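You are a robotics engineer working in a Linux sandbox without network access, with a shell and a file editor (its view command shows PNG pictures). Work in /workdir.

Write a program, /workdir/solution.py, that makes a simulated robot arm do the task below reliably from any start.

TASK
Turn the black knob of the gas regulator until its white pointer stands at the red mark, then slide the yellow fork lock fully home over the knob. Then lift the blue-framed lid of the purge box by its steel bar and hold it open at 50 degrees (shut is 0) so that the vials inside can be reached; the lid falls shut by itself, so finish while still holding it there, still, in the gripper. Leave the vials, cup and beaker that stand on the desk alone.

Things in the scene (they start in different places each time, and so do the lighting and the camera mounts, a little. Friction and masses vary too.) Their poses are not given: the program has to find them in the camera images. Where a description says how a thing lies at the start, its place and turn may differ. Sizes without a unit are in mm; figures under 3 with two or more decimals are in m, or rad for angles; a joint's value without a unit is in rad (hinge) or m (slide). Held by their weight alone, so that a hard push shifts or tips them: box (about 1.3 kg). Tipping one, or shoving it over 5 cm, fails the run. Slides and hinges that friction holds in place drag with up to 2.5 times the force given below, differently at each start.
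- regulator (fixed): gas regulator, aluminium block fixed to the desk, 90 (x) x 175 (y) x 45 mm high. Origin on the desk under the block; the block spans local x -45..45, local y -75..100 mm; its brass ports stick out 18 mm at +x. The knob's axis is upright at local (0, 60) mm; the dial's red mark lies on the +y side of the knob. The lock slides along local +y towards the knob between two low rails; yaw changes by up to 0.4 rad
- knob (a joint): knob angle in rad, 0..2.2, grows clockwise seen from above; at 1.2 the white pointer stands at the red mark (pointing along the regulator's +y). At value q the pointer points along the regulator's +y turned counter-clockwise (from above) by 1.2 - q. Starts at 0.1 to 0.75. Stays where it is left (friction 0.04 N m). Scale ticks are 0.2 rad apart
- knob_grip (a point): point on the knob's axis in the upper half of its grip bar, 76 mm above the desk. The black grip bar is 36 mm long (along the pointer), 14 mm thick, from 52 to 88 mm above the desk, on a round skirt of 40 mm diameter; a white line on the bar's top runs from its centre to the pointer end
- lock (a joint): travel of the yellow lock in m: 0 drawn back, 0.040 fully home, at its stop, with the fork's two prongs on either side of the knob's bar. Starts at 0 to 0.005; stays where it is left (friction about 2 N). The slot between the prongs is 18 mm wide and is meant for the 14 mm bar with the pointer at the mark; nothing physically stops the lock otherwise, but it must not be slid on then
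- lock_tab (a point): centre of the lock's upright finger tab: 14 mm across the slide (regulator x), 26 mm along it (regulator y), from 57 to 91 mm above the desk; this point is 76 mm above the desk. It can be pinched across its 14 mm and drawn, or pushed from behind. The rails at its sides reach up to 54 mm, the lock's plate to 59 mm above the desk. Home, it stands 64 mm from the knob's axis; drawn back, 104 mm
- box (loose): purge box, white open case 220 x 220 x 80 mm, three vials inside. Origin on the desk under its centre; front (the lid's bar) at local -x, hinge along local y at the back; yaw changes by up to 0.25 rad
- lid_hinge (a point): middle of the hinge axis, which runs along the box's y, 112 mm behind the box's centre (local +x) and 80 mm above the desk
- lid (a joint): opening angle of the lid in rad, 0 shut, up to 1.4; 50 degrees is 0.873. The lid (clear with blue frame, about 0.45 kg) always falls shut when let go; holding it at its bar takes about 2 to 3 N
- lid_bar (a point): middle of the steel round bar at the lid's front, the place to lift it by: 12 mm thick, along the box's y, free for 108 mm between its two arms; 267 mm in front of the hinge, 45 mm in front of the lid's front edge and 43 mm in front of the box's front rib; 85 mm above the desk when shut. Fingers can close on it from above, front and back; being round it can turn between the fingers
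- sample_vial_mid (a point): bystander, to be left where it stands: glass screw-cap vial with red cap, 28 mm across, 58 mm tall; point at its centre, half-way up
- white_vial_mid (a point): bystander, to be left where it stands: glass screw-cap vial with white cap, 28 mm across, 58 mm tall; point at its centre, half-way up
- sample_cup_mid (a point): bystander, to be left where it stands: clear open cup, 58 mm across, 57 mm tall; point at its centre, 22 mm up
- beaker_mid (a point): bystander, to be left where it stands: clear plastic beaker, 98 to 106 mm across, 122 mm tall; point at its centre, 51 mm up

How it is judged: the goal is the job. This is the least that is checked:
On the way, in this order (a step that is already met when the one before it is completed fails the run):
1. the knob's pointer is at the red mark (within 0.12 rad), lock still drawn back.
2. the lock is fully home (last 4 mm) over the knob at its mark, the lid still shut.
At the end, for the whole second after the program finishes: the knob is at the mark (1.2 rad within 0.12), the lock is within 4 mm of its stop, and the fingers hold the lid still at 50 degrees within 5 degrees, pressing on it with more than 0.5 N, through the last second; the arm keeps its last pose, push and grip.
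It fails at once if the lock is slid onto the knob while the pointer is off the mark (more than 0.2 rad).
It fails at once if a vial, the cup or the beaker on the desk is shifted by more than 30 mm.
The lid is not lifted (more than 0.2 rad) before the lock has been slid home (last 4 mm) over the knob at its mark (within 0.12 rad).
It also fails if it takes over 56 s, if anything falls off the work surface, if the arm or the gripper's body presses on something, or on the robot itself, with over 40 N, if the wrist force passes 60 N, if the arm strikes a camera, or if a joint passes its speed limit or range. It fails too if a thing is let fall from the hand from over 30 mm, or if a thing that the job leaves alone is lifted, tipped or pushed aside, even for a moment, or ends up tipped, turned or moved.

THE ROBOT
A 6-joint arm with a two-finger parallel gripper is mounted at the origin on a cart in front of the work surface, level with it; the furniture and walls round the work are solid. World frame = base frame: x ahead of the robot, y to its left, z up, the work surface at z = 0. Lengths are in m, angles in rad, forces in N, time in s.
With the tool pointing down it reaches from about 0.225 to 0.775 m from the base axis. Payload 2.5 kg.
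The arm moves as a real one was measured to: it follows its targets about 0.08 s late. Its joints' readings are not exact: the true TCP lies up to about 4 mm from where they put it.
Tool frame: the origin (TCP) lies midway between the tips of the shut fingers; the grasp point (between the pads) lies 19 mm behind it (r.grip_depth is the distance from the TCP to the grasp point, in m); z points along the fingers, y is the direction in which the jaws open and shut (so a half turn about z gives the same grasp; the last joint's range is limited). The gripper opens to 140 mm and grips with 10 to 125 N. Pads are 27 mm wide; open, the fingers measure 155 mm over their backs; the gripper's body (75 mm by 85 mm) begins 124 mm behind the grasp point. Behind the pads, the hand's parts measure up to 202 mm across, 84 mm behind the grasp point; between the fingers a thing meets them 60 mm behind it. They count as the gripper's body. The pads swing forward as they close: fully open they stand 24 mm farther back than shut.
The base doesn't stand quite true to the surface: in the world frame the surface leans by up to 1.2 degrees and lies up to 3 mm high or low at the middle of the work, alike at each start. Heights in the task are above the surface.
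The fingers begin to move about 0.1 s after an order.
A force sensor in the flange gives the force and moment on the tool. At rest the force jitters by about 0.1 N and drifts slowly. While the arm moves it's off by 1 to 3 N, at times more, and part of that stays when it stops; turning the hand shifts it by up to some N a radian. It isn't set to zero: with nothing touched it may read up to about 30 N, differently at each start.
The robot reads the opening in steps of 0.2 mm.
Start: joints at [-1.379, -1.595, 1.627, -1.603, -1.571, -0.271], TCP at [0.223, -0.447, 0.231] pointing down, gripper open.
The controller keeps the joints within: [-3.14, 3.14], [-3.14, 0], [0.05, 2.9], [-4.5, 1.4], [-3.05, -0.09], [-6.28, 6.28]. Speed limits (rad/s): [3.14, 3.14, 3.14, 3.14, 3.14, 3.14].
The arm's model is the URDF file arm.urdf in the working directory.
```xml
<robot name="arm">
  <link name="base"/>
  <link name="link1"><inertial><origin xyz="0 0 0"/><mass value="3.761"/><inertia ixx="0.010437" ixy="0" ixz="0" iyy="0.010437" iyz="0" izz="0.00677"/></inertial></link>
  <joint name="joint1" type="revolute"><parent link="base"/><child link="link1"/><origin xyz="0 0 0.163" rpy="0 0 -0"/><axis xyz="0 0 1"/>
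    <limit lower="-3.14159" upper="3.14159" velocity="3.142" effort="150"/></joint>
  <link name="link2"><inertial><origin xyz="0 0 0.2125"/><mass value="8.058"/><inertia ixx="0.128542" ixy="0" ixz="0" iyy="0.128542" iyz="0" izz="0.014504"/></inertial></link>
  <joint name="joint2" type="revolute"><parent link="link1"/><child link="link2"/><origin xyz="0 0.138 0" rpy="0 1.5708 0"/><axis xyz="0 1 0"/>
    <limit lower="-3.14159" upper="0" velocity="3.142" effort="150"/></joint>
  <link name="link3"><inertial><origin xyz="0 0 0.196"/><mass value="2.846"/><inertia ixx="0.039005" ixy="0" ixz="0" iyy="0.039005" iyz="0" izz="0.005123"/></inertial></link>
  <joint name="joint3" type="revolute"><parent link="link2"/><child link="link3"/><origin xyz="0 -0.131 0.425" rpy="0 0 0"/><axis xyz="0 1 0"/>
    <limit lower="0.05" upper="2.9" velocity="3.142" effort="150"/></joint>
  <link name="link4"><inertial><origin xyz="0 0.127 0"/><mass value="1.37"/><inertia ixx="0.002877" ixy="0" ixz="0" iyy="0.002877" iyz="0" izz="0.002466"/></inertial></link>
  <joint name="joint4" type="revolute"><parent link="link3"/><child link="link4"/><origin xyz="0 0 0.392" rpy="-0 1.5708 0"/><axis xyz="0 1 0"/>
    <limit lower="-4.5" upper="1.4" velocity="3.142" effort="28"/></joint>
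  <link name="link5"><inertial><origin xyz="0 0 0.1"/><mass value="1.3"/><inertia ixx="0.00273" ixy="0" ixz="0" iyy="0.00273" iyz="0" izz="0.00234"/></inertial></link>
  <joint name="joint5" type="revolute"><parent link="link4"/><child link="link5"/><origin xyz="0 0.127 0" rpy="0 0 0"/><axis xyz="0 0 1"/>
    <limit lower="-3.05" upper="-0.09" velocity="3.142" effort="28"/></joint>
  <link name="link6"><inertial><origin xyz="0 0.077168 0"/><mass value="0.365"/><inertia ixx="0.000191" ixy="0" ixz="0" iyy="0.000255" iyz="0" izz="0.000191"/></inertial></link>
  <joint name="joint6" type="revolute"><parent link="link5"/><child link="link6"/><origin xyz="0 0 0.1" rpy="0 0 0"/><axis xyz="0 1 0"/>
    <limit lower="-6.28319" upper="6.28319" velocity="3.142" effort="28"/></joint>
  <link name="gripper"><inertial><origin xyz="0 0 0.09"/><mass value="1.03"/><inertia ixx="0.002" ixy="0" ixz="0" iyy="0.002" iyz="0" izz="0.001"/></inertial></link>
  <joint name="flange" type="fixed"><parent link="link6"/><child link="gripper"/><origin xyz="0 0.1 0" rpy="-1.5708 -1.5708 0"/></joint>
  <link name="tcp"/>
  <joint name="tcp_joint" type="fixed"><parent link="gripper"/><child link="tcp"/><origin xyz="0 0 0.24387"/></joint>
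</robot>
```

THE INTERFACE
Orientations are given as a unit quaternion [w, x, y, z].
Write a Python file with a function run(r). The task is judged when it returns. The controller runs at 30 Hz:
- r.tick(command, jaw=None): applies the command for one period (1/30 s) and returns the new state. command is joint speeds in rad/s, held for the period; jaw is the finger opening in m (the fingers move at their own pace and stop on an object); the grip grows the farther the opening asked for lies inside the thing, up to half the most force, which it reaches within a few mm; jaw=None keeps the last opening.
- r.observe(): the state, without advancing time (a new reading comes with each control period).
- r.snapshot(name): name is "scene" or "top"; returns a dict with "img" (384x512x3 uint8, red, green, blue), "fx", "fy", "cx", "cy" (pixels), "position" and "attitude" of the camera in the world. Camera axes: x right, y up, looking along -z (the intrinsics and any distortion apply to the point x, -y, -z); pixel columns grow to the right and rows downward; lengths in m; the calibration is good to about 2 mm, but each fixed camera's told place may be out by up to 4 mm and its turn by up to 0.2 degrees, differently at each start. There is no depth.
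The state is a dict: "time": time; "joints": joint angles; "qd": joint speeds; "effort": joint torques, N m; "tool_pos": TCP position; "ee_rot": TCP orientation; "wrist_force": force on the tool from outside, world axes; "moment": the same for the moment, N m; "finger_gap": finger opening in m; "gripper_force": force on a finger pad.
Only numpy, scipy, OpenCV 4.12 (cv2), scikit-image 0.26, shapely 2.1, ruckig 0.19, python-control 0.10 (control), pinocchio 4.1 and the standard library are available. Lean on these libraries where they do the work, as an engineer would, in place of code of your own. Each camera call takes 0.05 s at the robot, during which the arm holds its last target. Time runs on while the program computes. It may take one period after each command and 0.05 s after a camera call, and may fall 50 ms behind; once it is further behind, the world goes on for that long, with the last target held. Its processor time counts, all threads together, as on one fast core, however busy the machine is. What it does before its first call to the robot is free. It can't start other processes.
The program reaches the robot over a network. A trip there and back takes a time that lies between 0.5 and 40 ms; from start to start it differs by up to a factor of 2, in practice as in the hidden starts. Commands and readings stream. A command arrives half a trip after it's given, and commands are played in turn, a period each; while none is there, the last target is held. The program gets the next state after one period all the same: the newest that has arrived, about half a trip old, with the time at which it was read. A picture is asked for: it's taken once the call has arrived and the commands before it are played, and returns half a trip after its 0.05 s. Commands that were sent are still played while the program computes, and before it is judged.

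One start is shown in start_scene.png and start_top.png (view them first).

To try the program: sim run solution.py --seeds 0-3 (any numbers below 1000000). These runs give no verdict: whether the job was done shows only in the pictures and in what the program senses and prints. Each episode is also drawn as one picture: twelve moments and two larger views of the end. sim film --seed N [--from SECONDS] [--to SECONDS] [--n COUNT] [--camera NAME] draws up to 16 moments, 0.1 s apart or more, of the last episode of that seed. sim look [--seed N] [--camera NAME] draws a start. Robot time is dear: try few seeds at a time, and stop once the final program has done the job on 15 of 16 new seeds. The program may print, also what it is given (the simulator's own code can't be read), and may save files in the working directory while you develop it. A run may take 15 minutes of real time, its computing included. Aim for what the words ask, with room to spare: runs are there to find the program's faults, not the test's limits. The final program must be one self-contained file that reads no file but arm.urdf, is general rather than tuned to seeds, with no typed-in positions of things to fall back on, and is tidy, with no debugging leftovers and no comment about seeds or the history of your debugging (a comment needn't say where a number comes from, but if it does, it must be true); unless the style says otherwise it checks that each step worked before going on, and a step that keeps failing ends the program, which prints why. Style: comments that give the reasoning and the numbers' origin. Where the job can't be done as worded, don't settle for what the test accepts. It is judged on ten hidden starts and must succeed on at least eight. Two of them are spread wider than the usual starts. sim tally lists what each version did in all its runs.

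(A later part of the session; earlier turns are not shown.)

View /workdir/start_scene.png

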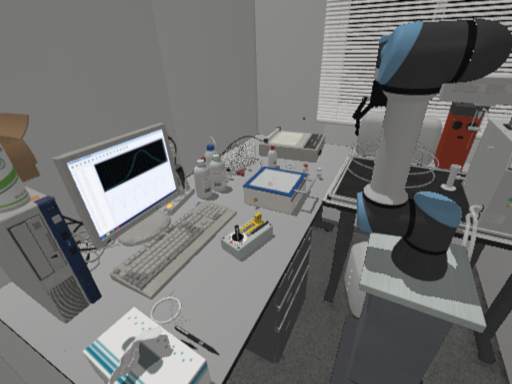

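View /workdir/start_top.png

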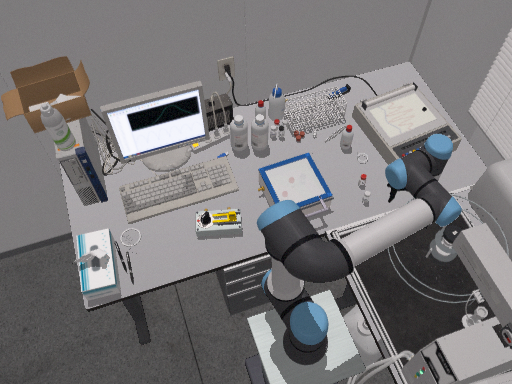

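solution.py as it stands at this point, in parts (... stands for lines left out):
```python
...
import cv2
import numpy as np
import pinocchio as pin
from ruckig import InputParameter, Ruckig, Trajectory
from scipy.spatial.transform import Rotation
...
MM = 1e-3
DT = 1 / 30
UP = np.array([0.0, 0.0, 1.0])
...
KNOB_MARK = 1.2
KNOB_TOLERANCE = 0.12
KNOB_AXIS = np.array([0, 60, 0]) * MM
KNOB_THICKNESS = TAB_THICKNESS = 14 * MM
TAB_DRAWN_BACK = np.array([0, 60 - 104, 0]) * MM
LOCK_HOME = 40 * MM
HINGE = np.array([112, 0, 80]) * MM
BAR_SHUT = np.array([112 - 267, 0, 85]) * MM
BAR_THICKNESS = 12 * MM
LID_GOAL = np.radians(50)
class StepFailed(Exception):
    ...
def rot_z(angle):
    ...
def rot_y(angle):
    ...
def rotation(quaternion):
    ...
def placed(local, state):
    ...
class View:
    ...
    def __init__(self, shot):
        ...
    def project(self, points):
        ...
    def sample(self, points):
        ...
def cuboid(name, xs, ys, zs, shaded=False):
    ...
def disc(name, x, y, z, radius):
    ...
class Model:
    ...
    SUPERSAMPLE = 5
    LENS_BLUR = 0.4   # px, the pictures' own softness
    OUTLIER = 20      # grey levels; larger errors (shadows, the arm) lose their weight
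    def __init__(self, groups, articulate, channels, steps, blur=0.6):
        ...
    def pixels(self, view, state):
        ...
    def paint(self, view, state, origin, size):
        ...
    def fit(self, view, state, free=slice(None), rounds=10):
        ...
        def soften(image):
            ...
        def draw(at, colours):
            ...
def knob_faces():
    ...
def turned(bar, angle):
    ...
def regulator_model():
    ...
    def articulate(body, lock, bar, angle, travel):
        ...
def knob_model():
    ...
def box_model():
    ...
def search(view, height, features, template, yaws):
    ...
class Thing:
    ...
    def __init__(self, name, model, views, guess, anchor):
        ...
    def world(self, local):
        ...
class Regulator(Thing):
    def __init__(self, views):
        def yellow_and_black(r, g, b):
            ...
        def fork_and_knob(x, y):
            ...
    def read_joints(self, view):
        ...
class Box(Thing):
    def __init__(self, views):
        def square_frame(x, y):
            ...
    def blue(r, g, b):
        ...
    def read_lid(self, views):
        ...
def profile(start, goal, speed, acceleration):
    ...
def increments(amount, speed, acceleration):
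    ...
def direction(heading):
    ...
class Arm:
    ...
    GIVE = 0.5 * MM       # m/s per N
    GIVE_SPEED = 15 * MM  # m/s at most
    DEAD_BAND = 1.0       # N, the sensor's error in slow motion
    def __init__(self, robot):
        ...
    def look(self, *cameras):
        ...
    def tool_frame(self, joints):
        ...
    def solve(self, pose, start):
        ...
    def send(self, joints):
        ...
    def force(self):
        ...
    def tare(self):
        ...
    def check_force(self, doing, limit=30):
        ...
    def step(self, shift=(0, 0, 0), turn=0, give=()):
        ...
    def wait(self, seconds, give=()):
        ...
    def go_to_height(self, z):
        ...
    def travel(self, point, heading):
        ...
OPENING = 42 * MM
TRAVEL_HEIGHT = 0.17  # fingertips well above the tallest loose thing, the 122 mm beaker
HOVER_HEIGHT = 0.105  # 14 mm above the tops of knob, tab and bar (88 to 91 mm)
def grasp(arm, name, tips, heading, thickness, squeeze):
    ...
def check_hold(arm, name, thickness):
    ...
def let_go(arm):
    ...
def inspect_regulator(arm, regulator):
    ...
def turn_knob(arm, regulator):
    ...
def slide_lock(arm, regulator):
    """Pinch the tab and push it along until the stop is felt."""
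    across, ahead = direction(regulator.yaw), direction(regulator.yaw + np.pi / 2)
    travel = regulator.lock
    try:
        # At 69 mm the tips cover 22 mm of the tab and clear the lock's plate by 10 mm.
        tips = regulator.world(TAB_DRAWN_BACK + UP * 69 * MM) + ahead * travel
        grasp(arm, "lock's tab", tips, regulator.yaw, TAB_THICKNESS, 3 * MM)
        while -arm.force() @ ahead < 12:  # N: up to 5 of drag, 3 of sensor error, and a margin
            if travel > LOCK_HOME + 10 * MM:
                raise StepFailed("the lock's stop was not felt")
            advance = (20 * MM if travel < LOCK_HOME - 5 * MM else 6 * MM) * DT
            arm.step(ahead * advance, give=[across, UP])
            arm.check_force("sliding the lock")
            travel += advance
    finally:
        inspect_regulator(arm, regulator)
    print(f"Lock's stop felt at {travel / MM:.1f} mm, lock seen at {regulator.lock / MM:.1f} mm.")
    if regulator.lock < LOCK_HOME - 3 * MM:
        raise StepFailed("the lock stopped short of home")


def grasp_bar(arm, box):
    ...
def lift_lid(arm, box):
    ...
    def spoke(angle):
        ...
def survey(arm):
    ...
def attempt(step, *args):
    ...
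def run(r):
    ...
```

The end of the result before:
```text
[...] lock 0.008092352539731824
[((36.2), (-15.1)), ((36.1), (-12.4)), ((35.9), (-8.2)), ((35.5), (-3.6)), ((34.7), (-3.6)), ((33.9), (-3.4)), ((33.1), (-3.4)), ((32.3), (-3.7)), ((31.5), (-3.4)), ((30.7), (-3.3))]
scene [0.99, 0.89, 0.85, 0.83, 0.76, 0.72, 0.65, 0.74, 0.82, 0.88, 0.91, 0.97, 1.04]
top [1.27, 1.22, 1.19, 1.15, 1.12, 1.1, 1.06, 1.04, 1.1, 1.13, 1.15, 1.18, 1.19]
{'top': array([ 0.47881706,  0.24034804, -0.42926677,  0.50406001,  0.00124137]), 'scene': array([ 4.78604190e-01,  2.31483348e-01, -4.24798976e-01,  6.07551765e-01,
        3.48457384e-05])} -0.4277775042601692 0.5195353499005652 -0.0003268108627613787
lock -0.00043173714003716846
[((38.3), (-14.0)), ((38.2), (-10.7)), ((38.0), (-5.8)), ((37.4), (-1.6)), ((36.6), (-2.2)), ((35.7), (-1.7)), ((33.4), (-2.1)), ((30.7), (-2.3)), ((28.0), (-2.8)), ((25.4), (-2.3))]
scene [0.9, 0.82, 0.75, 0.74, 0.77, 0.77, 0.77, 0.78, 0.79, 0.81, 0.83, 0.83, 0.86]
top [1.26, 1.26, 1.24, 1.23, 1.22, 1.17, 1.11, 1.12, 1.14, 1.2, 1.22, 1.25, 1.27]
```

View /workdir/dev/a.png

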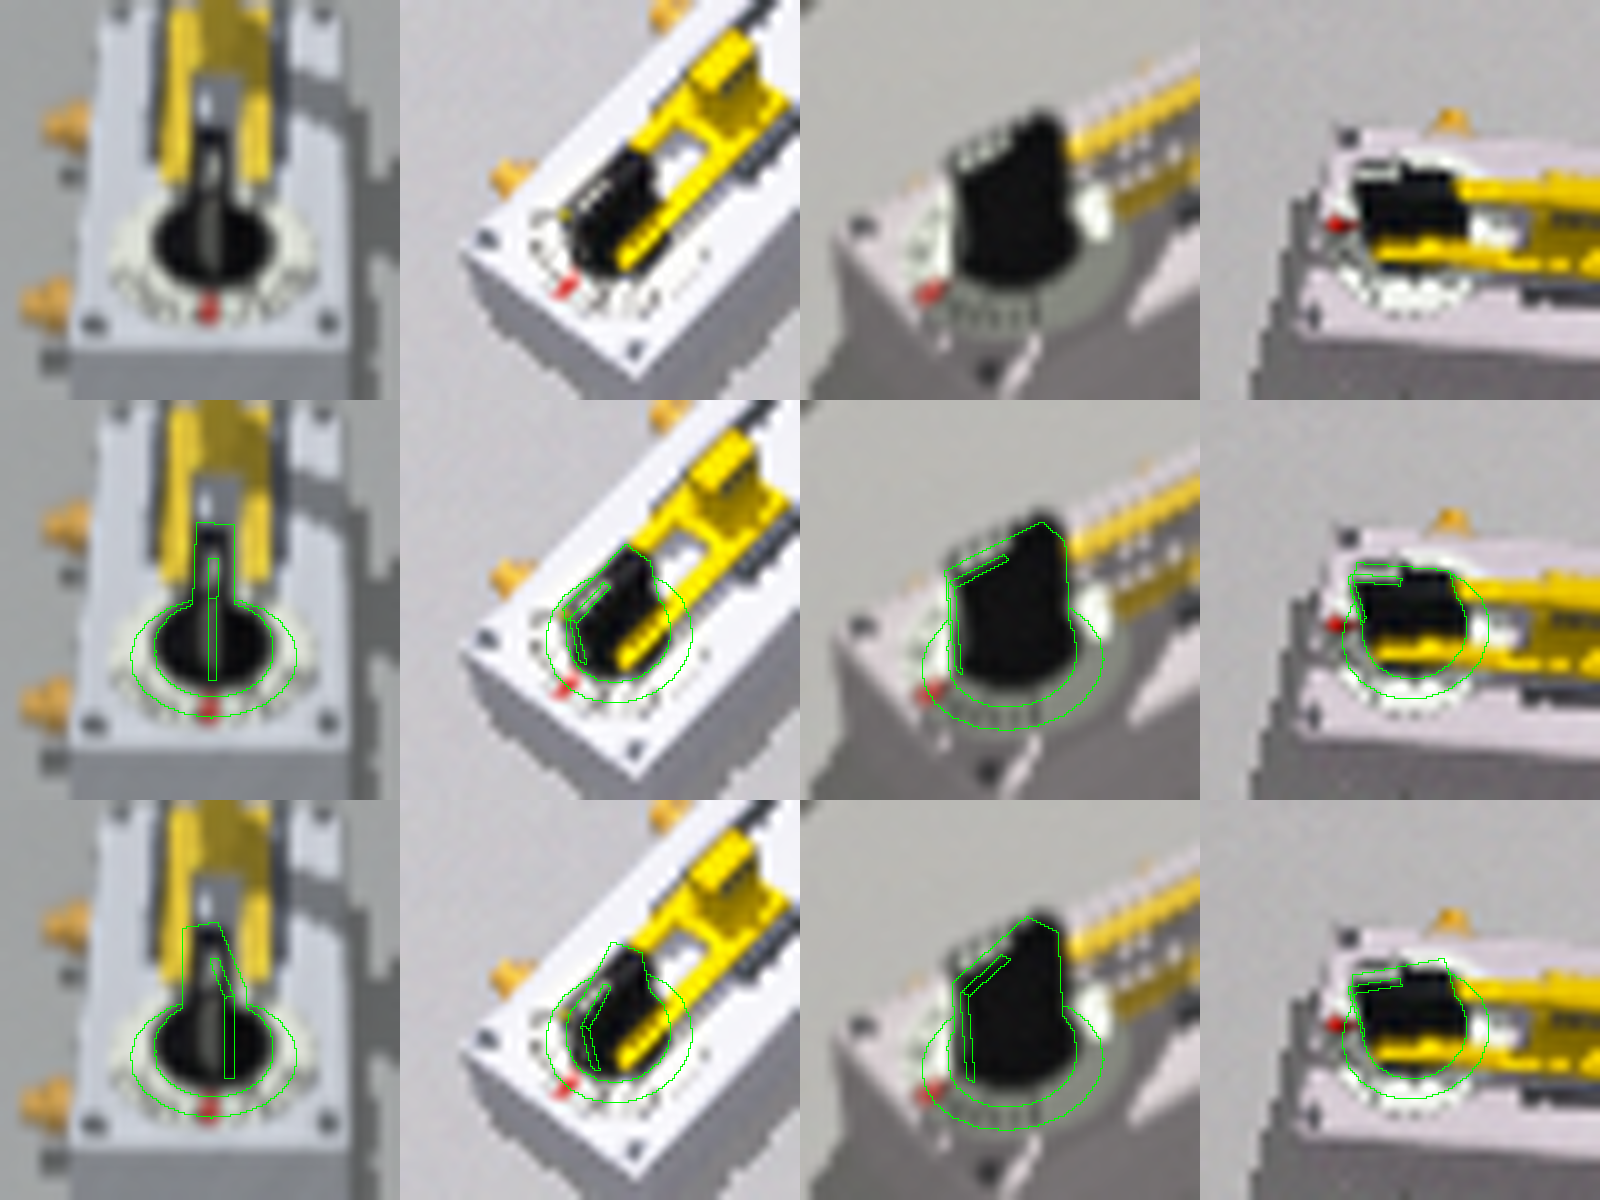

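```bash
cd /workdir; python3 - <<'E'
t=open('solution.py').read()
def rep(a,b):
    global t
    assert t.count(a)==1,a
    t=t.replace(a,b)
rep("travel > LOCK_HOME + 10 * MM","travel > LOCK_HOME + 14 * MM")
rep("""            advance = (20 * MM if travel < LOCK_HOME - 5 * MM""","""            # Slow from well before the stop, as `travel` began from a reading of the picture.
            advance = (20 * MM if travel < LOCK_HOME - 7 * MM""")
rep("""    if regulator.lock < LOCK_HOME - 3 * MM:""","""    # The hard stop was the fine check. The picture, which shadows put out by up to 4 mm,
    # must show that it was the end stop and not a jam on the way.
    if regulator.lock < LOCK_HOME - 5 * MM:""")
open('solution.py','w').write(t)
E
cat solution.py
```

```text
"""Set the gas regulator's knob, slide its lock home, and hold the purge box's lid open.

Both things are found by drawing a small solid model of each and fitting it to the
two pictures. That gives turns to about 0.02 rad, but places only to some
millimetres, because the cameras' mounts and the arm's joint readings are that far
out. So every grasp closes slowly while the hand gives way to the wrist force, and
the motion that follows is laid out from where the hand has come to rest.

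The tool points down throughout. A pose is (x, y, z, heading): the TCP, and the
direction in which the jaws open.
"""
import cv2
import numpy as np
import pinocchio as pin
from ruckig import InputParameter, Ruckig, Trajectory
from scipy.spatial.transform import Rotation

cv2.setNumThreads(1)  # all threads' time counts, so more of them gain nothing

MM = 1e-3
DT = 1 / 30
UP = np.array([0.0, 0.0, 1.0])

# From the task's description, in each thing's own frame.
KNOB_MARK = 1.2
KNOB_TOLERANCE = 0.12
KNOB_AXIS = np.array([0, 60, 0]) * MM
KNOB_THICKNESS = TAB_THICKNESS = 14 * MM
TAB_DRAWN_BACK = np.array([0, 60 - 104, 0]) * MM
LOCK_HOME = 40 * MM
HINGE = np.array([112, 0, 80]) * MM
BAR_SHUT = np.array([112 - 267, 0, 85]) * MM
BAR_THICKNESS = 12 * MM
LID_GOAL = np.radians(50)


class StepFailed(Exception):
    """A step's check did not pass; the message says why."""


def rot_z(angle):
    return Rotation.from_rotvec([0, 0, angle]).as_matrix()


def rot_y(angle):
    return Rotation.from_rotvec([0, angle, 0]).as_matrix()


def rotation(quaternion):
    return Rotation.from_quat(np.roll(quaternion, -1)).as_matrix()


def placed(local, state):
    """World places of a thing's own points, for a state that begins (x, y, yaw)."""
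    return local @ rot_z(state[2]).T + [state[0], state[1], 0]


# ------------------------------------------------------------------------ seeing

class View:
    """One picture with its pinhole calibration."""

    def __init__(self, shot):
        self.image = shot["img"].astype(np.float32)
        self.position = np.asarray(shot["position"])
        # Flipping y and z gives the usual camera frame: x right, y down, z ahead.
        self.axes = rotation(shot["attitude"]) * [1, -1, -1]
        self.focal = np.array([shot["fx"], shot["fy"]])
        self.centre = np.array([shot["cx"], shot["cy"]])

    def project(self, points):
        p = (points - self.position) @ self.axes
        return p[..., :2] / p[..., 2:] * self.focal + self.centre

    def sample(self, points):
        """Colours at a rows x columns array of world points."""
        return cv2.remap(self.image, self.project(points).astype(np.float32), None, cv2.INTER_LINEAR)


def cuboid(name, xs, ys, zs, shaded=False):
    """Faces as (colour name, corners), counter-clockwise from outside; sizes in mm."""
    corners = np.array([[x, y, z] for x in sorted(xs) for y in sorted(ys) for z in sorted(zs)]) * MM
    faces = [[0, 1, 3, 2], [4, 6, 7, 5], [0, 4, 5, 1], [2, 3, 7, 6], [0, 2, 6, 4], [1, 5, 7, 3]]
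    return [(f"{name}{i}" if shaded else name, corners[face]) for i, face in enumerate(faces)]


def disc(name, x, y, z, radius):
    a = np.linspace(0, 2 * np.pi, 20, endpoint=False)
    return [(name, np.c_[x + radius * np.cos(a), y + radius * np.sin(a), np.full_like(a, z)] * MM)]


class Model:
    """A thing as groups of flat faces, painted in the order given (low before high).

    Its state is (x, y, yaw, joint values...). `articulate` moves the groups' corners
    to the joint values, `channels` maps RGB to what is compared, and `steps` holds
    for each state entry a change that moves the picture by about half a pixel. `blur`,
    in pixels, is put on picture and drawing alike to smooth the pixel stairs.
    """

    SUPERSAMPLE = 5
    LENS_BLUR = 0.4   # px, the pictures' own softness
    OUTLIER = 20      # grey levels; larger errors (shadows, the arm) lose their weight

    def __init__(self, groups, articulate, channels, steps, blur=0.6):
        faces = [face for group in groups for face in group]
        names = ["background"] + sorted({name for name, _ in faces})
        self.n_colours = len(names)
        self.colour_of = [names.index(name) for name, _ in faces]
        self.starts = np.cumsum([0] + [len(corners) for _, corners in faces])
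        self.corners = [np.vstack([corners for _, corners in group]) for group in groups]
        self.articulate = articulate
        self.channels = np.array(channels, np.float32)
        self.steps = np.array(steps)
        self.blur = blur

    def pixels(self, view, state):
        return view.project(placed(np.vstack(self.articulate(*self.corners, *state[3:])), state))

    def paint(self, view, state, origin, size):
        """Supersampled picture of colour numbers for the window at `origin`."""
        fine = (self.pixels(view, state) - origin + 0.5) * self.SUPERSAMPLE - 0.5
        first = self.starts[:-1]
        a, b = fine[first + 1] - fine[first], fine[first + 2] - fine[first + 1]
        fixed_point = np.round(fine * 16).astype(np.int32)
        labels = np.zeros(size[::-1] * self.SUPERSAMPLE, np.uint8)
        for i in np.flatnonzero(a[:, 0] * b[:, 1] < a[:, 1] * b[:, 0]):  # faces turned to the camera
            cv2.fillConvexPoly(labels, fixed_point[first[i]:self.starts[i + 1]], self.colour_of[i], shift=4)
        return labels

    def fit(self, view, state, free=slice(None), rounds=10):
        """Refine the `free` entries of `state` on one picture; returns (state, misfit).

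        Reweighted Gauss-Newton. The faces' colours are solved for in every round,
        so the lighting need not be known.
        """
        state = np.array(state, float)
        uv = self.pixels(view, state)
        origin = np.maximum(uv.min(0).astype(int) - 6, 0)
        size = np.minimum(uv.max(0).astype(int) + 7, view.image.shape[1::-1]) - origin
        count = size.prod()
        crop = view.image[origin[1]:origin[1] + size[1], origin[0]:origin[0] + size[0]]
        target = cv2.GaussianBlur(crop @ self.channels, (0, 0), self.blur).reshape(count, -1)
        pixel_of = np.arange(count).reshape(size[::-1]).repeat(self.SUPERSAMPLE, 0).repeat(self.SUPERSAMPLE, 1)
        steps = np.diag(self.steps)[free]

        def soften(image):
            return cv2.GaussianBlur(image, (0, 0), np.hypot(self.blur, self.LENS_BLUR)).reshape(count, -1)

        def draw(at, colours):
            fine = np.take(colours.astype(np.float32), self.paint(view, at, origin, size), axis=0)
            return soften(cv2.resize(fine, tuple(size), interpolation=cv2.INTER_AREA))

        weight = np.ones((count, 1))
        for _ in range(rounds):
            cover = np.bincount((pixel_of * self.n_colours + self.paint(view, state, origin, size)).ravel(),
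                                minlength=count * self.n_colours)
            cover = soften(cover.reshape(*size[::-1], -1).astype(np.float32) / self.SUPERSAMPLE ** 2)
            # Only the thing and a rim round it count: farther out the desk is cluttered.
            near = cv2.dilate(np.uint8(cover[:, 0] < 0.9).reshape(size[::-1]), np.ones((3, 3))).reshape(-1, 1)
            weighted = cover * weight * near
            # The small ridge terms keep hidden faces and unseen joints determinate.
            colours = np.linalg.solve(weighted.T @ cover + 0.002 * np.eye(self.n_colours), weighted.T @ target)
            error = target - cover @ colours
            weight = 1 / (1 + np.mean(error ** 2, 1, keepdims=True) / self.OUTLIER ** 2)
            root = np.sqrt(weight * near)
            slope = np.stack([(root * (draw(state + d, colours) - draw(state - d, colours))).ravel() / 2
                              for d in steps], 1)
            move = np.linalg.solve(slope.T @ slope + 10 * np.eye(len(steps)), slope.T @ (root * error).ravel())
            state += np.clip(move, -3, 3) @ steps
        return state, -np.log(weight[near > 0]).mean()


# Sizes that the task leaves out were measured in the pictures. Knob and tab are drawn
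# about 1 mm inside their true outlines, which is how they show there.

def knob_faces():
    """The skirt, and the grip bar (about its own axis) with its white line on top and end."""
    skirt = [face for z in (47, 49.5, 52) for face in disc("black", 0, 60, z, 19)]
    bar = cuboid("black", (-5.8, 5.8), (-16.8, 16.8), (52, 88))
    bar += cuboid("line", (-1.2, 1.2), (0, 18.5), (88, 88))
    bar += cuboid("stripe", (-1.2, 1.2), (18.5, 18.5), (54, 88))
    return skirt, bar


def turned(bar, angle):
    return bar @ rot_z(KNOB_MARK - angle).T + KNOB_AXIS


def regulator_model():
    skirt, bar = knob_faces()
    body = cuboid("block", (-45, 45), (-75, 100), (0, 45), shaded=True)
    body += disc("dial", 0, 60, 46, 34) + cuboid("mark", (-4, 4), (83, 94), (46, 46))
    lock = cuboid("fork", (-18, 18), (-58, -24), (52, 59), shaded=True)
    for side in (-1, 1):
        body += disc("screw", 37 * side, -68, 46, 4) + disc("screw", 37 * side, 92, 46, 4)
        body += cuboid("rail", (20 * side, 23 * side), (-73, 15), (45, 54), shaded=True)
        lock += cuboid("fork", (9 * side, 18 * side), (-24, 32), (52, 59), shaded=True)
    lock += cuboid("tab", (-6, 6), (-56, -32), (59, 91), shaded=True)

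    def articulate(body, lock, bar, angle, travel):
        return body, lock + [0, travel, 0], turned(bar, angle)

    return Model([body + skirt, lock, bar], articulate, np.eye(3), [1.5 * MM, 1.5 * MM, 0.02, 0.1, 1.5 * MM])


def knob_model():
    """The knob alone, in grey and little blurred. A radian of turn moves its line by only
    5 pixels, so its angle needs a fit that shadows round the block cannot pull aside."""
    skirt, bar = knob_faces()
    return Model([disc("dial", 0, 60, 46, 27) + skirt, bar], lambda base, bar, angle: (base, turned(bar, angle)),
                 np.full((3, 1), 1 / 3), [1 * MM, 1 * MM, 0.02, 0.1], blur=0.3)


def box_model():
    """The shut lid's blue frame, as measured in the pictures. It is compared in blue
    minus red, in which the white case, the desk and all shadows vanish alike."""
    frame = []
    for side in (-1, 1):
        frame += cuboid("frame", (-109, 109), (91 * side, 109 * side), (85, 87))
        frame += cuboid("frame", (91 * side, 109 * side), (-109, 109), (85, 87))
    return Model([frame], lambda frame: [frame], [[-1], [0], [1]], [2 * MM, 2 * MM, 0.015])


def search(view, height, features, template, yaws):
    """Rough (x, y, yaw) of a flat pattern at `height`, anywhere in reach ahead of the robot.

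    `features` maps red, green, blue to layers of 0..1; `template` maps the thing's
    own x, y in mm to those layers' weights. Also returns the share of it that was seen.
    """
    cell, half = 4 * MM, 32  # a cell is about one pixel; the template spans the 220 mm lid
    xs, ys = np.arange(0.15, 0.95, cell), np.arange(-0.7, 0.7, cell)
    plan = view.sample(np.stack(np.meshgrid(xs, ys, [height], indexing="ij"), -1)[:, :, 0])
    layers = np.clip(features(*plan.transpose(2, 0, 1)), 0, 1).astype(np.float32)
    dx, dy = np.mgrid[-half:half + 1, -half:half + 1] * cell / MM
    found = []
    for yaw in yaws:
        c, s = np.cos(yaw), np.sin(yaw)
        weights = template(c * dx + s * dy, c * dy - s * dx).astype(np.float32)
        score = cv2.matchTemplate(layers, weights, cv2.TM_CCORR) / np.maximum(weights, 0).sum()
        i, j = np.unravel_index(score.argmax(), score.shape)
        found.append((score[i, j], xs[i + half], ys[j + half], yaw))
    seen, *pose = max(found)
    return pose, seen


class Thing:
    """A thing's place in the world, from fits of its model in both pictures.

    `fits` keeps each camera's own result. Later looks start from these, so that the
    camera's mounting error drops out of the joint values they measure.
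    """

    def __init__(self, name, model, views, guess, anchor):
        self.model = model
        top, _ = model.fit(views["top"], guess)
        scene, _ = model.fit(views["scene"], top)
        self.fits = {"top": top, "scene": scene}
        # The mounts' errors and the desk's lean explain up to about 17 mm and 0.03 rad.
        if np.linalg.norm(top[:2] - scene[:2]) > 35 * MM or abs(top[2] - scene[2]) > 0.09:
            raise StepFailed(f"the two cameras disagree about where the {name} is")
        self.yaw = (2 * top[2] + scene[2]) / 3  # the lean skews the slanting view more

        # Each fit took the desk to be at z = 0, so it fixes only a sight line through
        # the anchor, the middle of what was fitted. Cross the lines, each weighted by
        # its camera's error (2.5 mm and 0.12 degrees, about 0.6 of the stated bounds),
        # with the desk at 0 +- 5 mm.
        information = np.outer(UP, UP) / (5 * MM) ** 2
        pull = information @ anchor
        for camera, state in self.fits.items():
            point = placed(anchor, state)
            ray = point - views[camera].position
            across = np.eye(3) - np.outer(ray, ray) / (ray @ ray)
            across /= (2.5 * MM) ** 2 + np.radians(0.12) ** 2 * (ray @ ray)
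            information = information + across
            pull = pull + across @ point
        self.origin = np.linalg.solve(information, pull) - rot_z(self.yaw) @ anchor

    def world(self, local):
        return self.origin + rot_z(self.yaw) @ local


class Regulator(Thing):
    def __init__(self, views):
        def yellow_and_black(r, g, b):
            return np.dstack([(np.minimum(r, g) - b - 30) / 60, (130 - np.maximum(r, b)) / 50])

        def fork_and_knob(x, y):
            fork = (abs(x) < 18) & (-58 < y) & (y < 36) & ((abs(x) > 9) | (y < -24))
            radius = np.hypot(x, y - 60)
            return np.dstack([fork, (radius < 18) - 0.5 * (abs(radius - 32) < 5)])  # black in a light dial

        pose, seen = search(views["top"], 59 * MM, yellow_and_black, fork_and_knob, np.arange(-np.pi, np.pi, 0.1))
        if seen < 0.5:
            raise StepFailed("the regulator is not to be seen")
        # The joints' fit begins in the middle of their starting ranges.
        super().__init__("regulator", regulator_model(), views, [*pose, 0.42, 2.5 * MM], np.array([0, 15, 55]) * MM)
        self.read_joints(views["scene"])

    def read_joints(self, view):
        """Knob and lock from a scene picture, the closer view and the one the arm leaves clear.

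        Each joint's fit is begun from all over its range. That gets past false minima,
        and keeps a check from just finding what it expects.
        """
        pose, knob = self.fits["scene"][:3], knob_model()
        fits = [knob.fit(view, [*pose, angle], [0, 1, 3], rounds=5) for angle in np.arange(0.1, 2.2, 0.3)]
        state, misfit = min(fits, key=lambda fit: fit[1])
        self.knob = state[3]
        # Seen broadside, the bar looks alike over half a radian. So the picture speaks
        # against the mark only if the mark also fits clearly worse than the best angle;
        # from most sides 0.2 rad of error adds 15 to 60 % to the misfit.
        _, misfit_at_mark = knob.fit(view, [*pose, KNOB_MARK], [0, 1], rounds=5)
< truncated lines 314-315 >
...    fits = [self.model.fit(view, [*pose, self.knob, travel], [4], rounds=4)
                for travel in np.linspace(0, LOCK_HOME, 6)]
        self.lock = min(fits, key=lambda fit: fit[1])[0][4]


class Box(Thing):
    def __init__(self, views):
        def square_frame(x, y):
            reach = np.maximum(abs(x), abs(y))
            return (abs(reach - 100) < 10) - 0.2 * (reach < 80)

        pose, seen = search(views["top"], 87 * MM, self.blue, square_frame, np.arange(-np.pi / 4, np.pi / 4, 0.05))
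        if seen < 0.45:
            raise StepFailed("the purge box is not to be seen")
        super().__init__("purge box", box_model(), views, pose, UP * 87 * MM)

        # The frame looks the same after a quarter turn. The brass port tells the sides
        # apart: the pictures show it on the +y wall, 50 mm behind the middle and 35 mm
        # up, and the scene camera sees that wall while the bar is on the robot's side.
        view = views["scene"]
        port = np.mgrid[42:59:4, 112:137:4, 27:44:4].reshape(3, 1, -1).T * MM
        tint = np.median(view.image[..., 0] - view.image[..., 2])
        brass = {}
        for turn in (-np.pi / 2, 0, np.pi / 2):
            colours = view.sample(placed(port, self.fits["scene"] + [0, 0, turn]))
            brass[turn] = np.percentile(colours[..., 0] - colours[..., 2], 90) - tint
        turn = max(brass, key=brass.get)
        if brass[turn] < 25:  # grey levels: brass gives 50 or more, bare wall under 10
            raise StepFailed("cannot tell which side of the purge box is its front")
        self.yaw += turn
        for state in self.fits.values():
            state[2] += turn

    @staticmethod
    def blue(r, g, b):
        """About 1 on the lid's frame and 0 or less on anything grey, in any light."""
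        return ((b - r) / (b + 20) - 0.25) / 0.25

    def read_lid(self, views):
        """The lid's angle: the one that lays the frame's front and sides on the most blue."""
        run = np.linspace(-100, 100, 41)
        edge = np.full_like(run, 100)
        frame = np.c_[np.r_[run, run, -edge], np.r_[edge, -edge, run], np.full(3 * len(run), 86)] * MM
        angles = np.radians(np.arange(0, 80, 0.5))
        lids = np.array([(frame - HINGE) @ rot_y(angle).T + HINGE for angle in angles])
        score = 0
        for camera, view in views.items():
            colours = view.sample(placed(lids, self.fits[camera]))
            score = score + np.clip(self.blue(*colours.transpose(2, 0, 1)), -1, 1).mean(1)
        return angles[np.argmax(score)]


# ------------------------------------------------------------------------ moving

def profile(start, goal, speed, acceleration):
    """Jerk-limited rest-to-rest motion, one row per control period."""
    n = len(start)
    request, trajectory = InputParameter(n), Trajectory(n)
    request.current_position, request.target_position = list(start), list(goal)
    request.max_velocity = [speed] * n
    request.max_acceleration = [acceleration] * n
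    request.max_jerk = [8 * acceleration] * n
    Ruckig(n).calculate(request, trajectory)
    times = np.arange(1, np.ceil(trajectory.duration / DT) + 1) * DT
    return np.array([trajectory.at_time(min(t, trajectory.duration))[0] for t in times]).reshape(-1, n)


def increments(amount, speed, acceleration):
    """The same for one quantity, as its change in each period."""
    return np.diff(profile([0], [amount], speed, acceleration)[:, 0], prepend=0)


def direction(heading):
    return np.array([np.cos(heading), np.sin(heading), 0.0])


class Arm:
    """Position control of the downward tool, which can give way to the wrist force."""

    # Against a hard stop the force grows by about 7 N/mm, and the loop is up to 0.17 s
    # late. Gain x stiffness x delay is then 0.6, well short of oscillating at pi / 2.
    GIVE = 0.5 * MM       # m/s per N
    GIVE_SPEED = 15 * MM  # m/s at most
    DEAD_BAND = 1.0       # N, the sensor's error in slow motion

    def __init__(self, robot):
        self.robot = robot
        self.model = pin.buildModelFromUrdf("arm.urdf")
        self.data = self.model.createData()
        self.tcp = self.model.getFrameId("tcp")
        self.state = robot.observe()
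        self.target = np.array(self.state["joints"])
        tool = self.tool_frame(self.target)
        self.pose = np.r_[tool.translation, np.arctan2(tool.rotation[1, 1], tool.rotation[0, 1])]
        self.jaw = self.state["finger_gap"]
        self.force_zero = np.zeros(3)

    def look(self, *cameras):
        return {camera: View(self.robot.snapshot(camera)) for camera in cameras}

    def tool_frame(self, joints):
        pin.framesForwardKinematics(self.model, self.data, joints)
        return self.data.oMf[self.tcp]

    def solve(self, pose, start):
        """Joint angles for a pose, by Newton's method from the joint angles `start`."""
        jaws = direction(pose[3])
        goal = pin.SE3(np.c_[np.cross(jaws, -UP), jaws, -UP], pose[:3])
        q = start.copy()
        for _ in range(60):
            error = pin.log6(self.tool_frame(q).actInv(goal)).vector
            if np.linalg.norm(error) < 1e-6:
                if np.all(q > self.model.lowerPositionLimit) and np.all(q < self.model.upperPositionLimit):
                    return q
                break
            step = np.linalg.solve(pin.computeFrameJacobian(self.model, self.data, q, self.tcp), error)
            q += step * min(1, 0.2 / abs(step).max())  # short steps keep the arm's posture
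        raise StepFailed(f"{np.round(pose[:3], 3)} is out of reach")

    def send(self, joints):
        self.state = self.robot.tick((joints - self.target) / DT, self.jaw)
        self.target = joints

    def force(self):
        """Contact force in world axes. The sensor's offset turns with the hand."""
        return self.state["wrist_force"] - rotation(self.state["ee_rot"]) @ self.force_zero

    def tare(self):
        """Zero the force, at rest and touching nothing."""
        self.wait(0.2)
        readings = []
        for _ in range(4):
            self.step()
            readings.append(self.state["wrist_force"] @ rotation(self.state["ee_rot"]))
        self.force_zero = np.mean(readings, 0)

    def check_force(self, doing, limit=30):
        """The default is half of the 60 N that the wrist may take."""
        size = np.linalg.norm(self.force())
        if size > limit:
            raise StepFailed(f"met {size:.0f} N while {doing}")

    def step(self, shift=(0, 0, 0), turn=0, give=()):
        """One period: shift and turn the hand, and give way along the unit vectors in `give`."""
        pose = self.pose + [*shift, turn]
        force = self.force()
        for axis in give:
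            push = force @ axis - np.clip(force @ axis, -self.DEAD_BAND, self.DEAD_BAND)
            pose[:3] += axis * np.clip(self.GIVE * push, -self.GIVE_SPEED, self.GIVE_SPEED) * DT
        self.send(self.solve(pose, self.target))
        self.pose = pose

    def wait(self, seconds, give=()):
        for _ in range(round(seconds / DT)):
            self.step(give=give)

    def go_to_height(self, z):
        for part in increments(z - self.pose[2], 0.25, 1.0):
            self.step(UP * part)

    def travel(self, point, heading):
        """Free move in joint space, to that of the two equal headings which turns the hand less."""
        swing = np.arctan2(point[1], point[0]) - np.arctan2(self.pose[1], self.pose[0])
        carried = self.pose[3] + swing  # the heading that the first joint alone would give
        heading += np.pi * np.round((carried - heading) / np.pi)
        pose = np.r_[point, heading]
        goal = self.solve(pose, self.target + [swing, 0, 0, 0, 0, carried - heading])
        for joints in profile(self.target, goal, 1.2, 2.5):  # under half the joints' speed limit
            self.send(joints)
        self.pose = pose


# ------------------------------------------------------------------------ the job

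# Leaves 14 mm on either side of what is grasped, and as much between the back finger and
# the box's front rib. Cameras and joint readings together may be out by about 10 mm.
OPENING = 42 * MM
TRAVEL_HEIGHT = 0.17  # fingertips well above the tallest loose thing, the 122 mm beaker
HOVER_HEIGHT = 0.105  # 14 mm above the tops of knob, tab and bar (88 to 91 mm)


def grasp(arm, name, tips, heading, thickness, squeeze):
    """Come down with the fingertips to `tips` and pinch, centring on the thing by feel.

    The jaws are sent `squeeze` inside the thing: 2 mm grips with about 22 N, 3 mm with 40 N.
    """
    arm.jaw = OPENING
    arm.travel(np.r_[tips[:2], TRAVEL_HEIGHT], heading)
    arm.go_to_height(HOVER_HEIGHT)
    arm.tare()
    # Slow enough to stop in time should a fingertip land on the thing.
    for part in increments(tips[2] - HOVER_HEIGHT, 35 * MM, 0.5):
        arm.step(UP * part)
        arm.check_force(f"coming down to the {name}", limit=8)
    arm.tare()
    across = direction(heading)
    shut = thickness - squeeze
    while arm.jaw > shut:
        # Once one finger touches, close more slowly, so that the hand can move over.
        arm.jaw = max(shut, arm.jaw - 20 * MM * DT / (1 + abs(arm.force() @ across) / 2))
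        arm.step(give=[across])
        arm.check_force(f"closing on the {name}")
    arm.wait(0.4, [across])
    check_hold(arm, name, thickness)


def check_hold(arm, name, thickness):
    """The loaded fingers flex, so a square grip reads 1 to 2 mm under the thickness.
    A knob askew by 0.1 rad between the 27 mm pads would read over it."""
    gap, grip = arm.state["finger_gap"], arm.state["gripper_force"]
    if grip < 8 or gap > thickness:
        raise StepFailed(f"the {name} is not squarely in the fingers (gap {gap / MM:.1f} mm, grip {grip:.0f} N)")


def let_go(arm):
    while arm.jaw < OPENING:
        arm.jaw = min(arm.jaw + 80 * MM * DT, OPENING)
        arm.step()
    arm.wait(0.1)
    arm.go_to_height(TRAVEL_HEIGHT)


def inspect_regulator(arm, regulator):
    """Let go and look, from over the lock's far end, where the hand hides nothing."""
    let_go(arm)
    arm.travel(np.r_[regulator.world(TAB_DRAWN_BACK)[:2], TRAVEL_HEIGHT], regulator.yaw)
    regulator.read_joints(arm.look("scene")["scene"])


def turn_knob(arm, regulator):
    """The flat pads square the knob's bar to themselves, so the final angle rests on the
    regulator's yaw alone, not on the much rougher reading of the knob."""
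    turn = regulator.knob - KNOB_MARK
    try:
        # At 66 mm the tips cover 22 mm of the bar and clear the fork's prongs by 7 mm.
        tips = regulator.world(KNOB_AXIS + UP * 66 * MM)
        grasp(arm, "knob", tips, regulator.yaw - turn, KNOB_THICKNESS, 3 * MM)
        # The hand is a little off the knob's axis; giving way lets it circle round that.
        for part in increments(turn, 0.45, 1.5):
            arm.step(turn=part, give=np.eye(3))
            arm.check_force("turning the knob")
        arm.wait(0.4, np.eye(3))
        check_hold(arm, "knob", KNOB_THICKNESS)
        # The hand now knows the regulator's place better than the cameras did.
        regulator.origin[:2] += (arm.pose[:3] - tips)[:2]
    finally:
        inspect_regulator(arm, regulator)
    print(f"Knob seen at about {regulator.knob:.2f} rad.")
    # The square grip was the fine check; the picture guards against a knock on letting go.
    if regulator.seen_off_mark:
        raise StepFailed("the knob's pointer is not at the mark")


def slide_lock(arm, regulator):
    """Pinch the tab and push it along until the stop is felt."""
    across, ahead = direction(regulator.yaw), direction(regulator.yaw + np.pi / 2)
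    travel = regulator.lock
    try:
        # At 69 mm the tips cover 22 mm of the tab and clear the lock's plate by 10 mm.
        tips = regulator.world(TAB_DRAWN_BACK + UP * 69 * MM) + ahead * travel
        grasp(arm, "lock's tab", tips, regulator.yaw, TAB_THICKNESS, 3 * MM)
        while -arm.force() @ ahead < 12:  # N: up to 5 of drag, 3 of sensor error, and a margin
            if travel > LOCK_HOME + 14 * MM:
                raise StepFailed("the lock's stop was not felt")
            # Slow from well before the stop, as `travel` began from a reading of the picture.
            advance = (20 * MM if travel < LOCK_HOME - 7 * MM else 6 * MM) * DT
            arm.step(ahead * advance, give=[across, UP])
            arm.check_force("sliding the lock")
            travel += advance
    finally:
        inspect_regulator(arm, regulator)
    print(f"Lock's stop felt at {travel / MM:.1f} mm, lock seen at {regulator.lock / MM:.1f} mm.")
    # The hard stop was the fine check. The picture, which shadows put out by up to 4 mm,
    # must show that it was the end stop and not a jam on the way.
    if regulator.lock < LOCK_HOME - 5 * MM:
        raise StepFailed("the lock stopped short of home")


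def grasp_bar(arm, box):
    """A light grip lets the bar turn between the pads, and a deep one leaves it room to roll."""
    try:
        grasp(arm, "lid's bar", box.world(BAR_SHUT) - UP * 25 * MM, box.yaw, BAR_THICKNESS, 2 * MM)
    except StepFailed:
        let_go(arm)
        raise


def lift_lid(arm, box):
    """Carry the bar along its arc. Only the way it has to go counts, so errors in the
    box's place drop out; giving way across the arc keeps the box from being dragged."""
    hinge_axis = direction(box.yaw + np.pi / 2)

    def spoke(angle):
        return rot_z(box.yaw) @ rot_y(angle) @ (BAR_SHUT - HINGE)

    angle = 0
    for part in increments(LID_GOAL, 0.22, 0.4):
        # Under the lid's weight the turning bar rolls down a pad; the hand makes that up.
        shift = spoke(angle + part) - spoke(angle) + UP * part * BAR_THICKNESS / 2
        angle += part
        arm.step(shift, give=[spoke(angle) / np.linalg.norm(spoke(angle)), hinge_axis])
        arm.check_force("lifting the lid")
    arm.wait(0.6)
    check_hold(arm, "lid's bar", BAR_THICKNESS)
    seen = box.read_lid(arm.look("top", "scene"))
    print(f"Lid seen at {np.degrees(seen):.1f} degrees.")
    if abs(seen - LID_GOAL) > np.radians(4):
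        raise StepFailed("the lid is not at 50 degrees")


def survey(arm):
    views = arm.look("top", "scene")
    return Regulator(views), Box(views)


def attempt(step, *args):
    """Run a step, and once more if its check fails. Of the 56 s the job takes about 36, a repeat 10."""
    try:
        return step(*args)
    except StepFailed as failure:
        print(f"Trying again: {failure}.")
        return step(*args)


def run(r):
    arm = Arm(r)
    try:
        regulator, box = attempt(survey, arm)
        attempt(turn_knob, arm, regulator)
        attempt(slide_lock, arm, regulator)
        attempt(grasp_bar, arm, box)
        lift_lid(arm, box)  # not repeated: letting go would drop the lid
    except StepFailed as failure:
        print(f"Stopped: {failure}.")
    else:
        print("Done: knob at the mark, lock home, lid held open.")
```

```bash
cd /workdir; python3 - <<'E'
t=open('solution.py').read()
def rep(a,b):
    global t
    assert t.count(a)==1,a
    t=t.replace(a,b)
rep("    # Slow enough to stop in time should a fingertip land on the thing.\n","    # Should a fingertip land on the thing, the loop's delay carries it 4 mm on at this speed.\n")
rep("HOVER_HEIGHT, 35 * MM","HOVER_HEIGHT, 25 * MM")
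rep("takes about 36, a repeat 10","takes about 38, a repeat 10")
open('solution.py','w').write(t)
E
sim run solution.py --seeds 3000-3007 | grep -v drawn | tee dev/v3.log
```

```text
seed 3000: ran (36.09 s, 0.57 s of it while the program computed)
  peaks (forces smoothed over 0.04 s; joint_speed as a share of its limit): {'wrist_N': 14.21, 'joint_speed': 0.38}
  printed:
    Knob seen at about 1.20 rad.
    Lock's stop felt at 42.4 mm, lock seen at 39.8 mm.
    Lid seen at 50.0 degrees.
    Done: knob at the mark, lock home, lid held open.
seed 3001: ran (37.42 s, 0.63 s of it while the program computed)
  peaks (forces smoothed over 0.04 s; joint_speed as a share of its limit): {'wrist_N': 13.29, 'joint_speed': 0.38}
  printed:
    Knob seen at about 1.22 rad.
    Lock's stop felt at 41.1 mm, lock seen at 39.2 mm.
    Lid seen at 50.5 degrees.
    Done: knob at the mark, lock home, lid held open.
seed 3002: ran (36.77 s, 0.59 s of it while the program computed)
  peaks (forces smoothed over 0.04 s; joint_speed as a share of its limit): {'wrist_N': 14.17, 'joint_speed': 0.38}
  printed:
    Knob seen at about 1.19 rad.
    Lock's stop felt at 42.7 mm, lock seen at 39.6 mm.
    Lid seen at 49.5 degrees.
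    Done: knob at the mark, lock home, lid held open.
seed 3003: ran (36.99 s, 0.71 s of it while the program computed)
  peaks (forces smoothed over 0.04 s; joint_speed as a share of its limit): {'wrist_N': 14.35, 'joint_speed': 0.38}
  printed:
    Knob seen at about 1.18 rad.
    Lock's stop felt at 42.2 mm, lock seen at 39.6 mm.
    Lid seen at 50.5 degrees.
    Done: knob at the mark, lock home, lid held open.
seed 3004: ran (37.38 s, 0.66 s of it while the program computed)
  peaks (forces smoothed over 0.04 s; joint_speed as a share of its limit): {'wrist_N': 14.32, 'joint_speed': 0.38}
  printed:
    Knob seen at about 1.19 rad.
    Lock's stop felt at 42.0 mm, lock seen at 41.4 mm.
    Lid seen at 49.5 degrees.
    Done: knob at the mark, lock home, lid held open.
seed 3005: ran (37.67 s, 0.81 s of it while the program computed)
  peaks (forces smoothed over 0.04 s; joint_speed as a share of its limit): {'wrist_N': 14.71, 'joint_speed': 0.38}
  printed:
    Knob seen at about 1.22 rad.
    Lock's stop felt at 42.3 mm, lock seen at 40.4 mm.
    Lid seen at 50.0 degrees.
    Done: knob at the mark, lock home, lid held open.
seed 3006: ran (37.34 s, 0.66 s of it while the program computed)
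  peaks (forces smoothed over 0.04 s; joint_speed as a share of its limit): {'wrist_N': 15.19, 'joint_speed': 0.38}
  printed:
    Knob seen at about 1.19 rad.
    Lock's stop felt at 41.7 mm, lock seen at 39.4 mm.
    Lid seen at 50.0 degrees.
    Done: knob at the mark, lock home, lid held open.
seed 3007: ran (37.47 s, 0.77 s of it while the program computed)
  peaks (forces smoothed over 0.04 s; joint_speed as a share of its limit): {'wrist_N': 15.93, 'joint_speed': 0.38}
  printed:
    Knob seen at about 1.28 rad.
    Lock's stop felt at 40.7 mm, lock seen at 40.1 mm.
    Lid seen at 50.0 degrees.
    Done: knob at the mark, lock home, lid held open.
8 run
```

```bash
cd /workdir; sim run solution.py --seeds 3008-3015 | grep -v drawn | tee dev/v4.log; sim tally; python3 - <<'E'
import cv2,glob,numpy as np
fs=sorted(glob.glob('pics/film_*_30[01]?.png'),key=lambda f:f[-8:]);ims=[]
for f in fs:
    im=cv2.imread(f)[675:]
    a=np.hstack([im[130:330,170:470],im[150:350,780:960]]);ims.append(cv2.putText(a.copy(),f[-8:-4],(3,14),0,.5,(0,0,255),2))
cv2.imwrite('dev/a.png',np.vstack([np.hstack(ims[i:i+4]) for i in range(0,16,4)]))
E
```

View /workdir/dev/a.png

```text
seed 3008: ran (39.39 s, 0.78 s of it while the program computed)
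  peaks (forces smoothed over 0.04 s; joint_speed as a share of its limit): {'wrist_N': 14.53, 'joint_speed': 0.38}
  printed:
    Knob seen at about 1.24 rad.
    Lock's stop felt at 41.9 mm, lock seen at 39.9 mm.
    Lid seen at 50.5 degrees.
    Done: knob at the mark, lock home, lid held open.
seed 3009: ran (36.93 s, 0.71 s of it while the program computed)
  peaks (forces smoothed over 0.04 s; joint_speed as a share of its limit): {'wrist_N': 14.13, 'joint_speed': 0.38}
  printed:
    Knob seen at about 1.19 rad.
    Lock's stop felt at 41.3 mm, lock seen at 40.1 mm.
    Lid seen at 50.5 degrees.
    Done: knob at the mark, lock home, lid held open.
seed 3010: ran (36.13 s, 0.66 s of it while the program computed)
  peaks (forces smoothed over 0.04 s; joint_speed as a share of its limit): {'wrist_N': 14.19, 'joint_speed': 0.38}
  printed:
    Knob seen at about 1.21 rad.
    Lock's stop felt at 45.6 mm, lock seen at 39.2 mm.
    Lid seen at 49.5 degrees.
    Done: knob at the mark, lock home, lid held open.
seed 3011: ran (36.9 s, 0.66 s of it while the program computed)
  peaks (forces smoothed over 0.04 s; joint_speed as a share of its limit): {'wrist_N': 13.69, 'joint_speed': 0.38}
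  printed:
    Knob seen at about 1.22 rad.
    Lock's stop felt at 43.1 mm, lock seen at 40.2 mm.
    Lid seen at 50.0 degrees.
    Done: knob at the mark, lock home, lid held open.
seed 3012: ran (37.76 s, 0.64 s of it while the program computed)
  peaks (forces smoothed over 0.04 s; joint_speed as a share of its limit): {'wrist_N': 14.13, 'joint_speed': 0.38}
  printed:
    Knob seen at about 1.20 rad.
    Lock's stop felt at 44.4 mm, lock seen at 40.4 mm.
    Lid seen at 49.5 degrees.
    Done: knob at the mark, lock home, lid held open.
seed 3013: ran (36.48 s, 0.72 s of it while the program computed)
  peaks (forces smoothed over 0.04 s; joint_speed as a share of its limit): {'wrist_N': 15.59, 'joint_speed': 0.38}
  printed:
    Knob seen at about 1.15 rad.
    Lock's stop felt at 38.2 mm, lock seen at 37.7 mm.
    Lid seen at 49.5 degrees.
    Done: knob at the mark, lock home, lid held open.
seed 3014: ran (37.48 s, 0.69 s of it while the program computed)
  peaks (forces smoothed over 0.04 s; joint_speed as a share of its limit): {'wrist_N': 13.82, 'joint_speed': 0.38}
  printed:
    Knob seen at about 1.20 rad.
    Lock's stop felt at 41.9 mm, lock seen at 39.6 mm.
    Lid seen at 49.5 degrees.
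    Done: knob at the mark, lock home, lid held open.
seed 3015: ran (36.25 s, 0.64 s of it while the program computed)
  peaks (forces smoothed over 0.04 s; joint_speed as a share of its limit): {'wrist_N': 13.76, 'joint_speed': 0.38}
  printed:
    Knob seen at about 1.23 rad.
    Lock's stop felt at 41.2 mm, lock seen at 40.3 mm.
    Lid seen at 50.0 degrees.
    Done: knob at the mark, lock home, lid held open.
8 run
version 1, dev/cap.py: 2 runs, on seeds 0-1; peak wrist force 0 N, highest fall 0 mm, largest shift of a thing to be left alone 0 mm
version 2, dev/cap.py: 48 runs, on seeds 0-47; peak wrist force 0 N, highest fall 0 mm, largest shift of a thing to be left alone 0 mm
version 3, dev/wrapped.py: 1 runs, on seeds 0; peak wrist force 0 N, highest fall 0 mm, largest shift of a thing to be left alone 0 mm
version 4, dev/wrapped.py: 1 runs, on seeds 0; peak wrist force 16 N, highest fall 0 mm, largest shift of a thing to be left alone 0 mm
version 5, dev/wrapped.py: 5 runs, on seeds 2,5,9,11,15; peak wrist force 14 N, highest fall 0 mm, largest shift of a thing to be left alone 0 mm
version 6, solution.py: 8 runs, on seeds 1000-1007; peak wrist force 15 N, highest fall 0 mm, largest shift of a thing to be left alone 0 mm
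version 7, dev/wrapped.py: 1 runs, on seeds 1002; peak wrist force 8 N, highest fall 0 mm, largest shift of a thing to be left alone 0 mm
version 8, solution.py: 9 runs, on seeds 1002,2000-2007; peak wrist force 15 N, highest fall 0 mm, largest shift of a thing to be left alone 0 mm
version 9, dev/wrapped.py: 2 runs, on seeds 2001-2002; peak wrist force 15 N, highest fall 0 mm, largest shift of a thing to be left alone 0 mm
version 10, solution.py as it stands: 16 runs, on seeds 3000-3015; peak wrist force 16 N, highest fall 0 mm, largest shift of a thing to be left alone 0 mm
```

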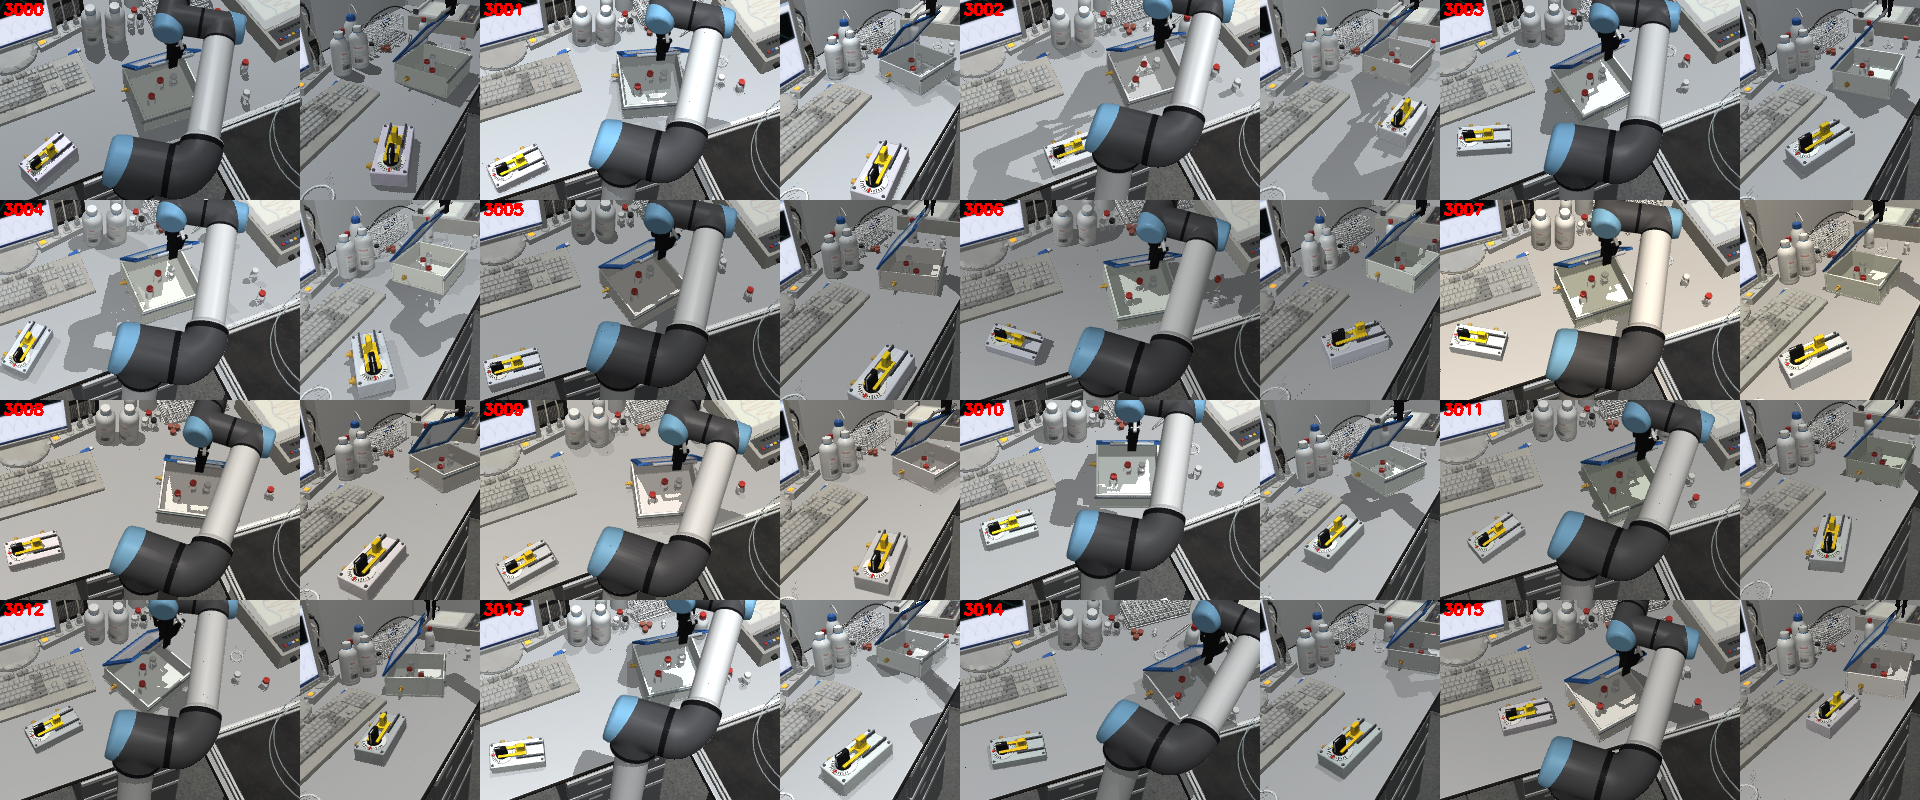

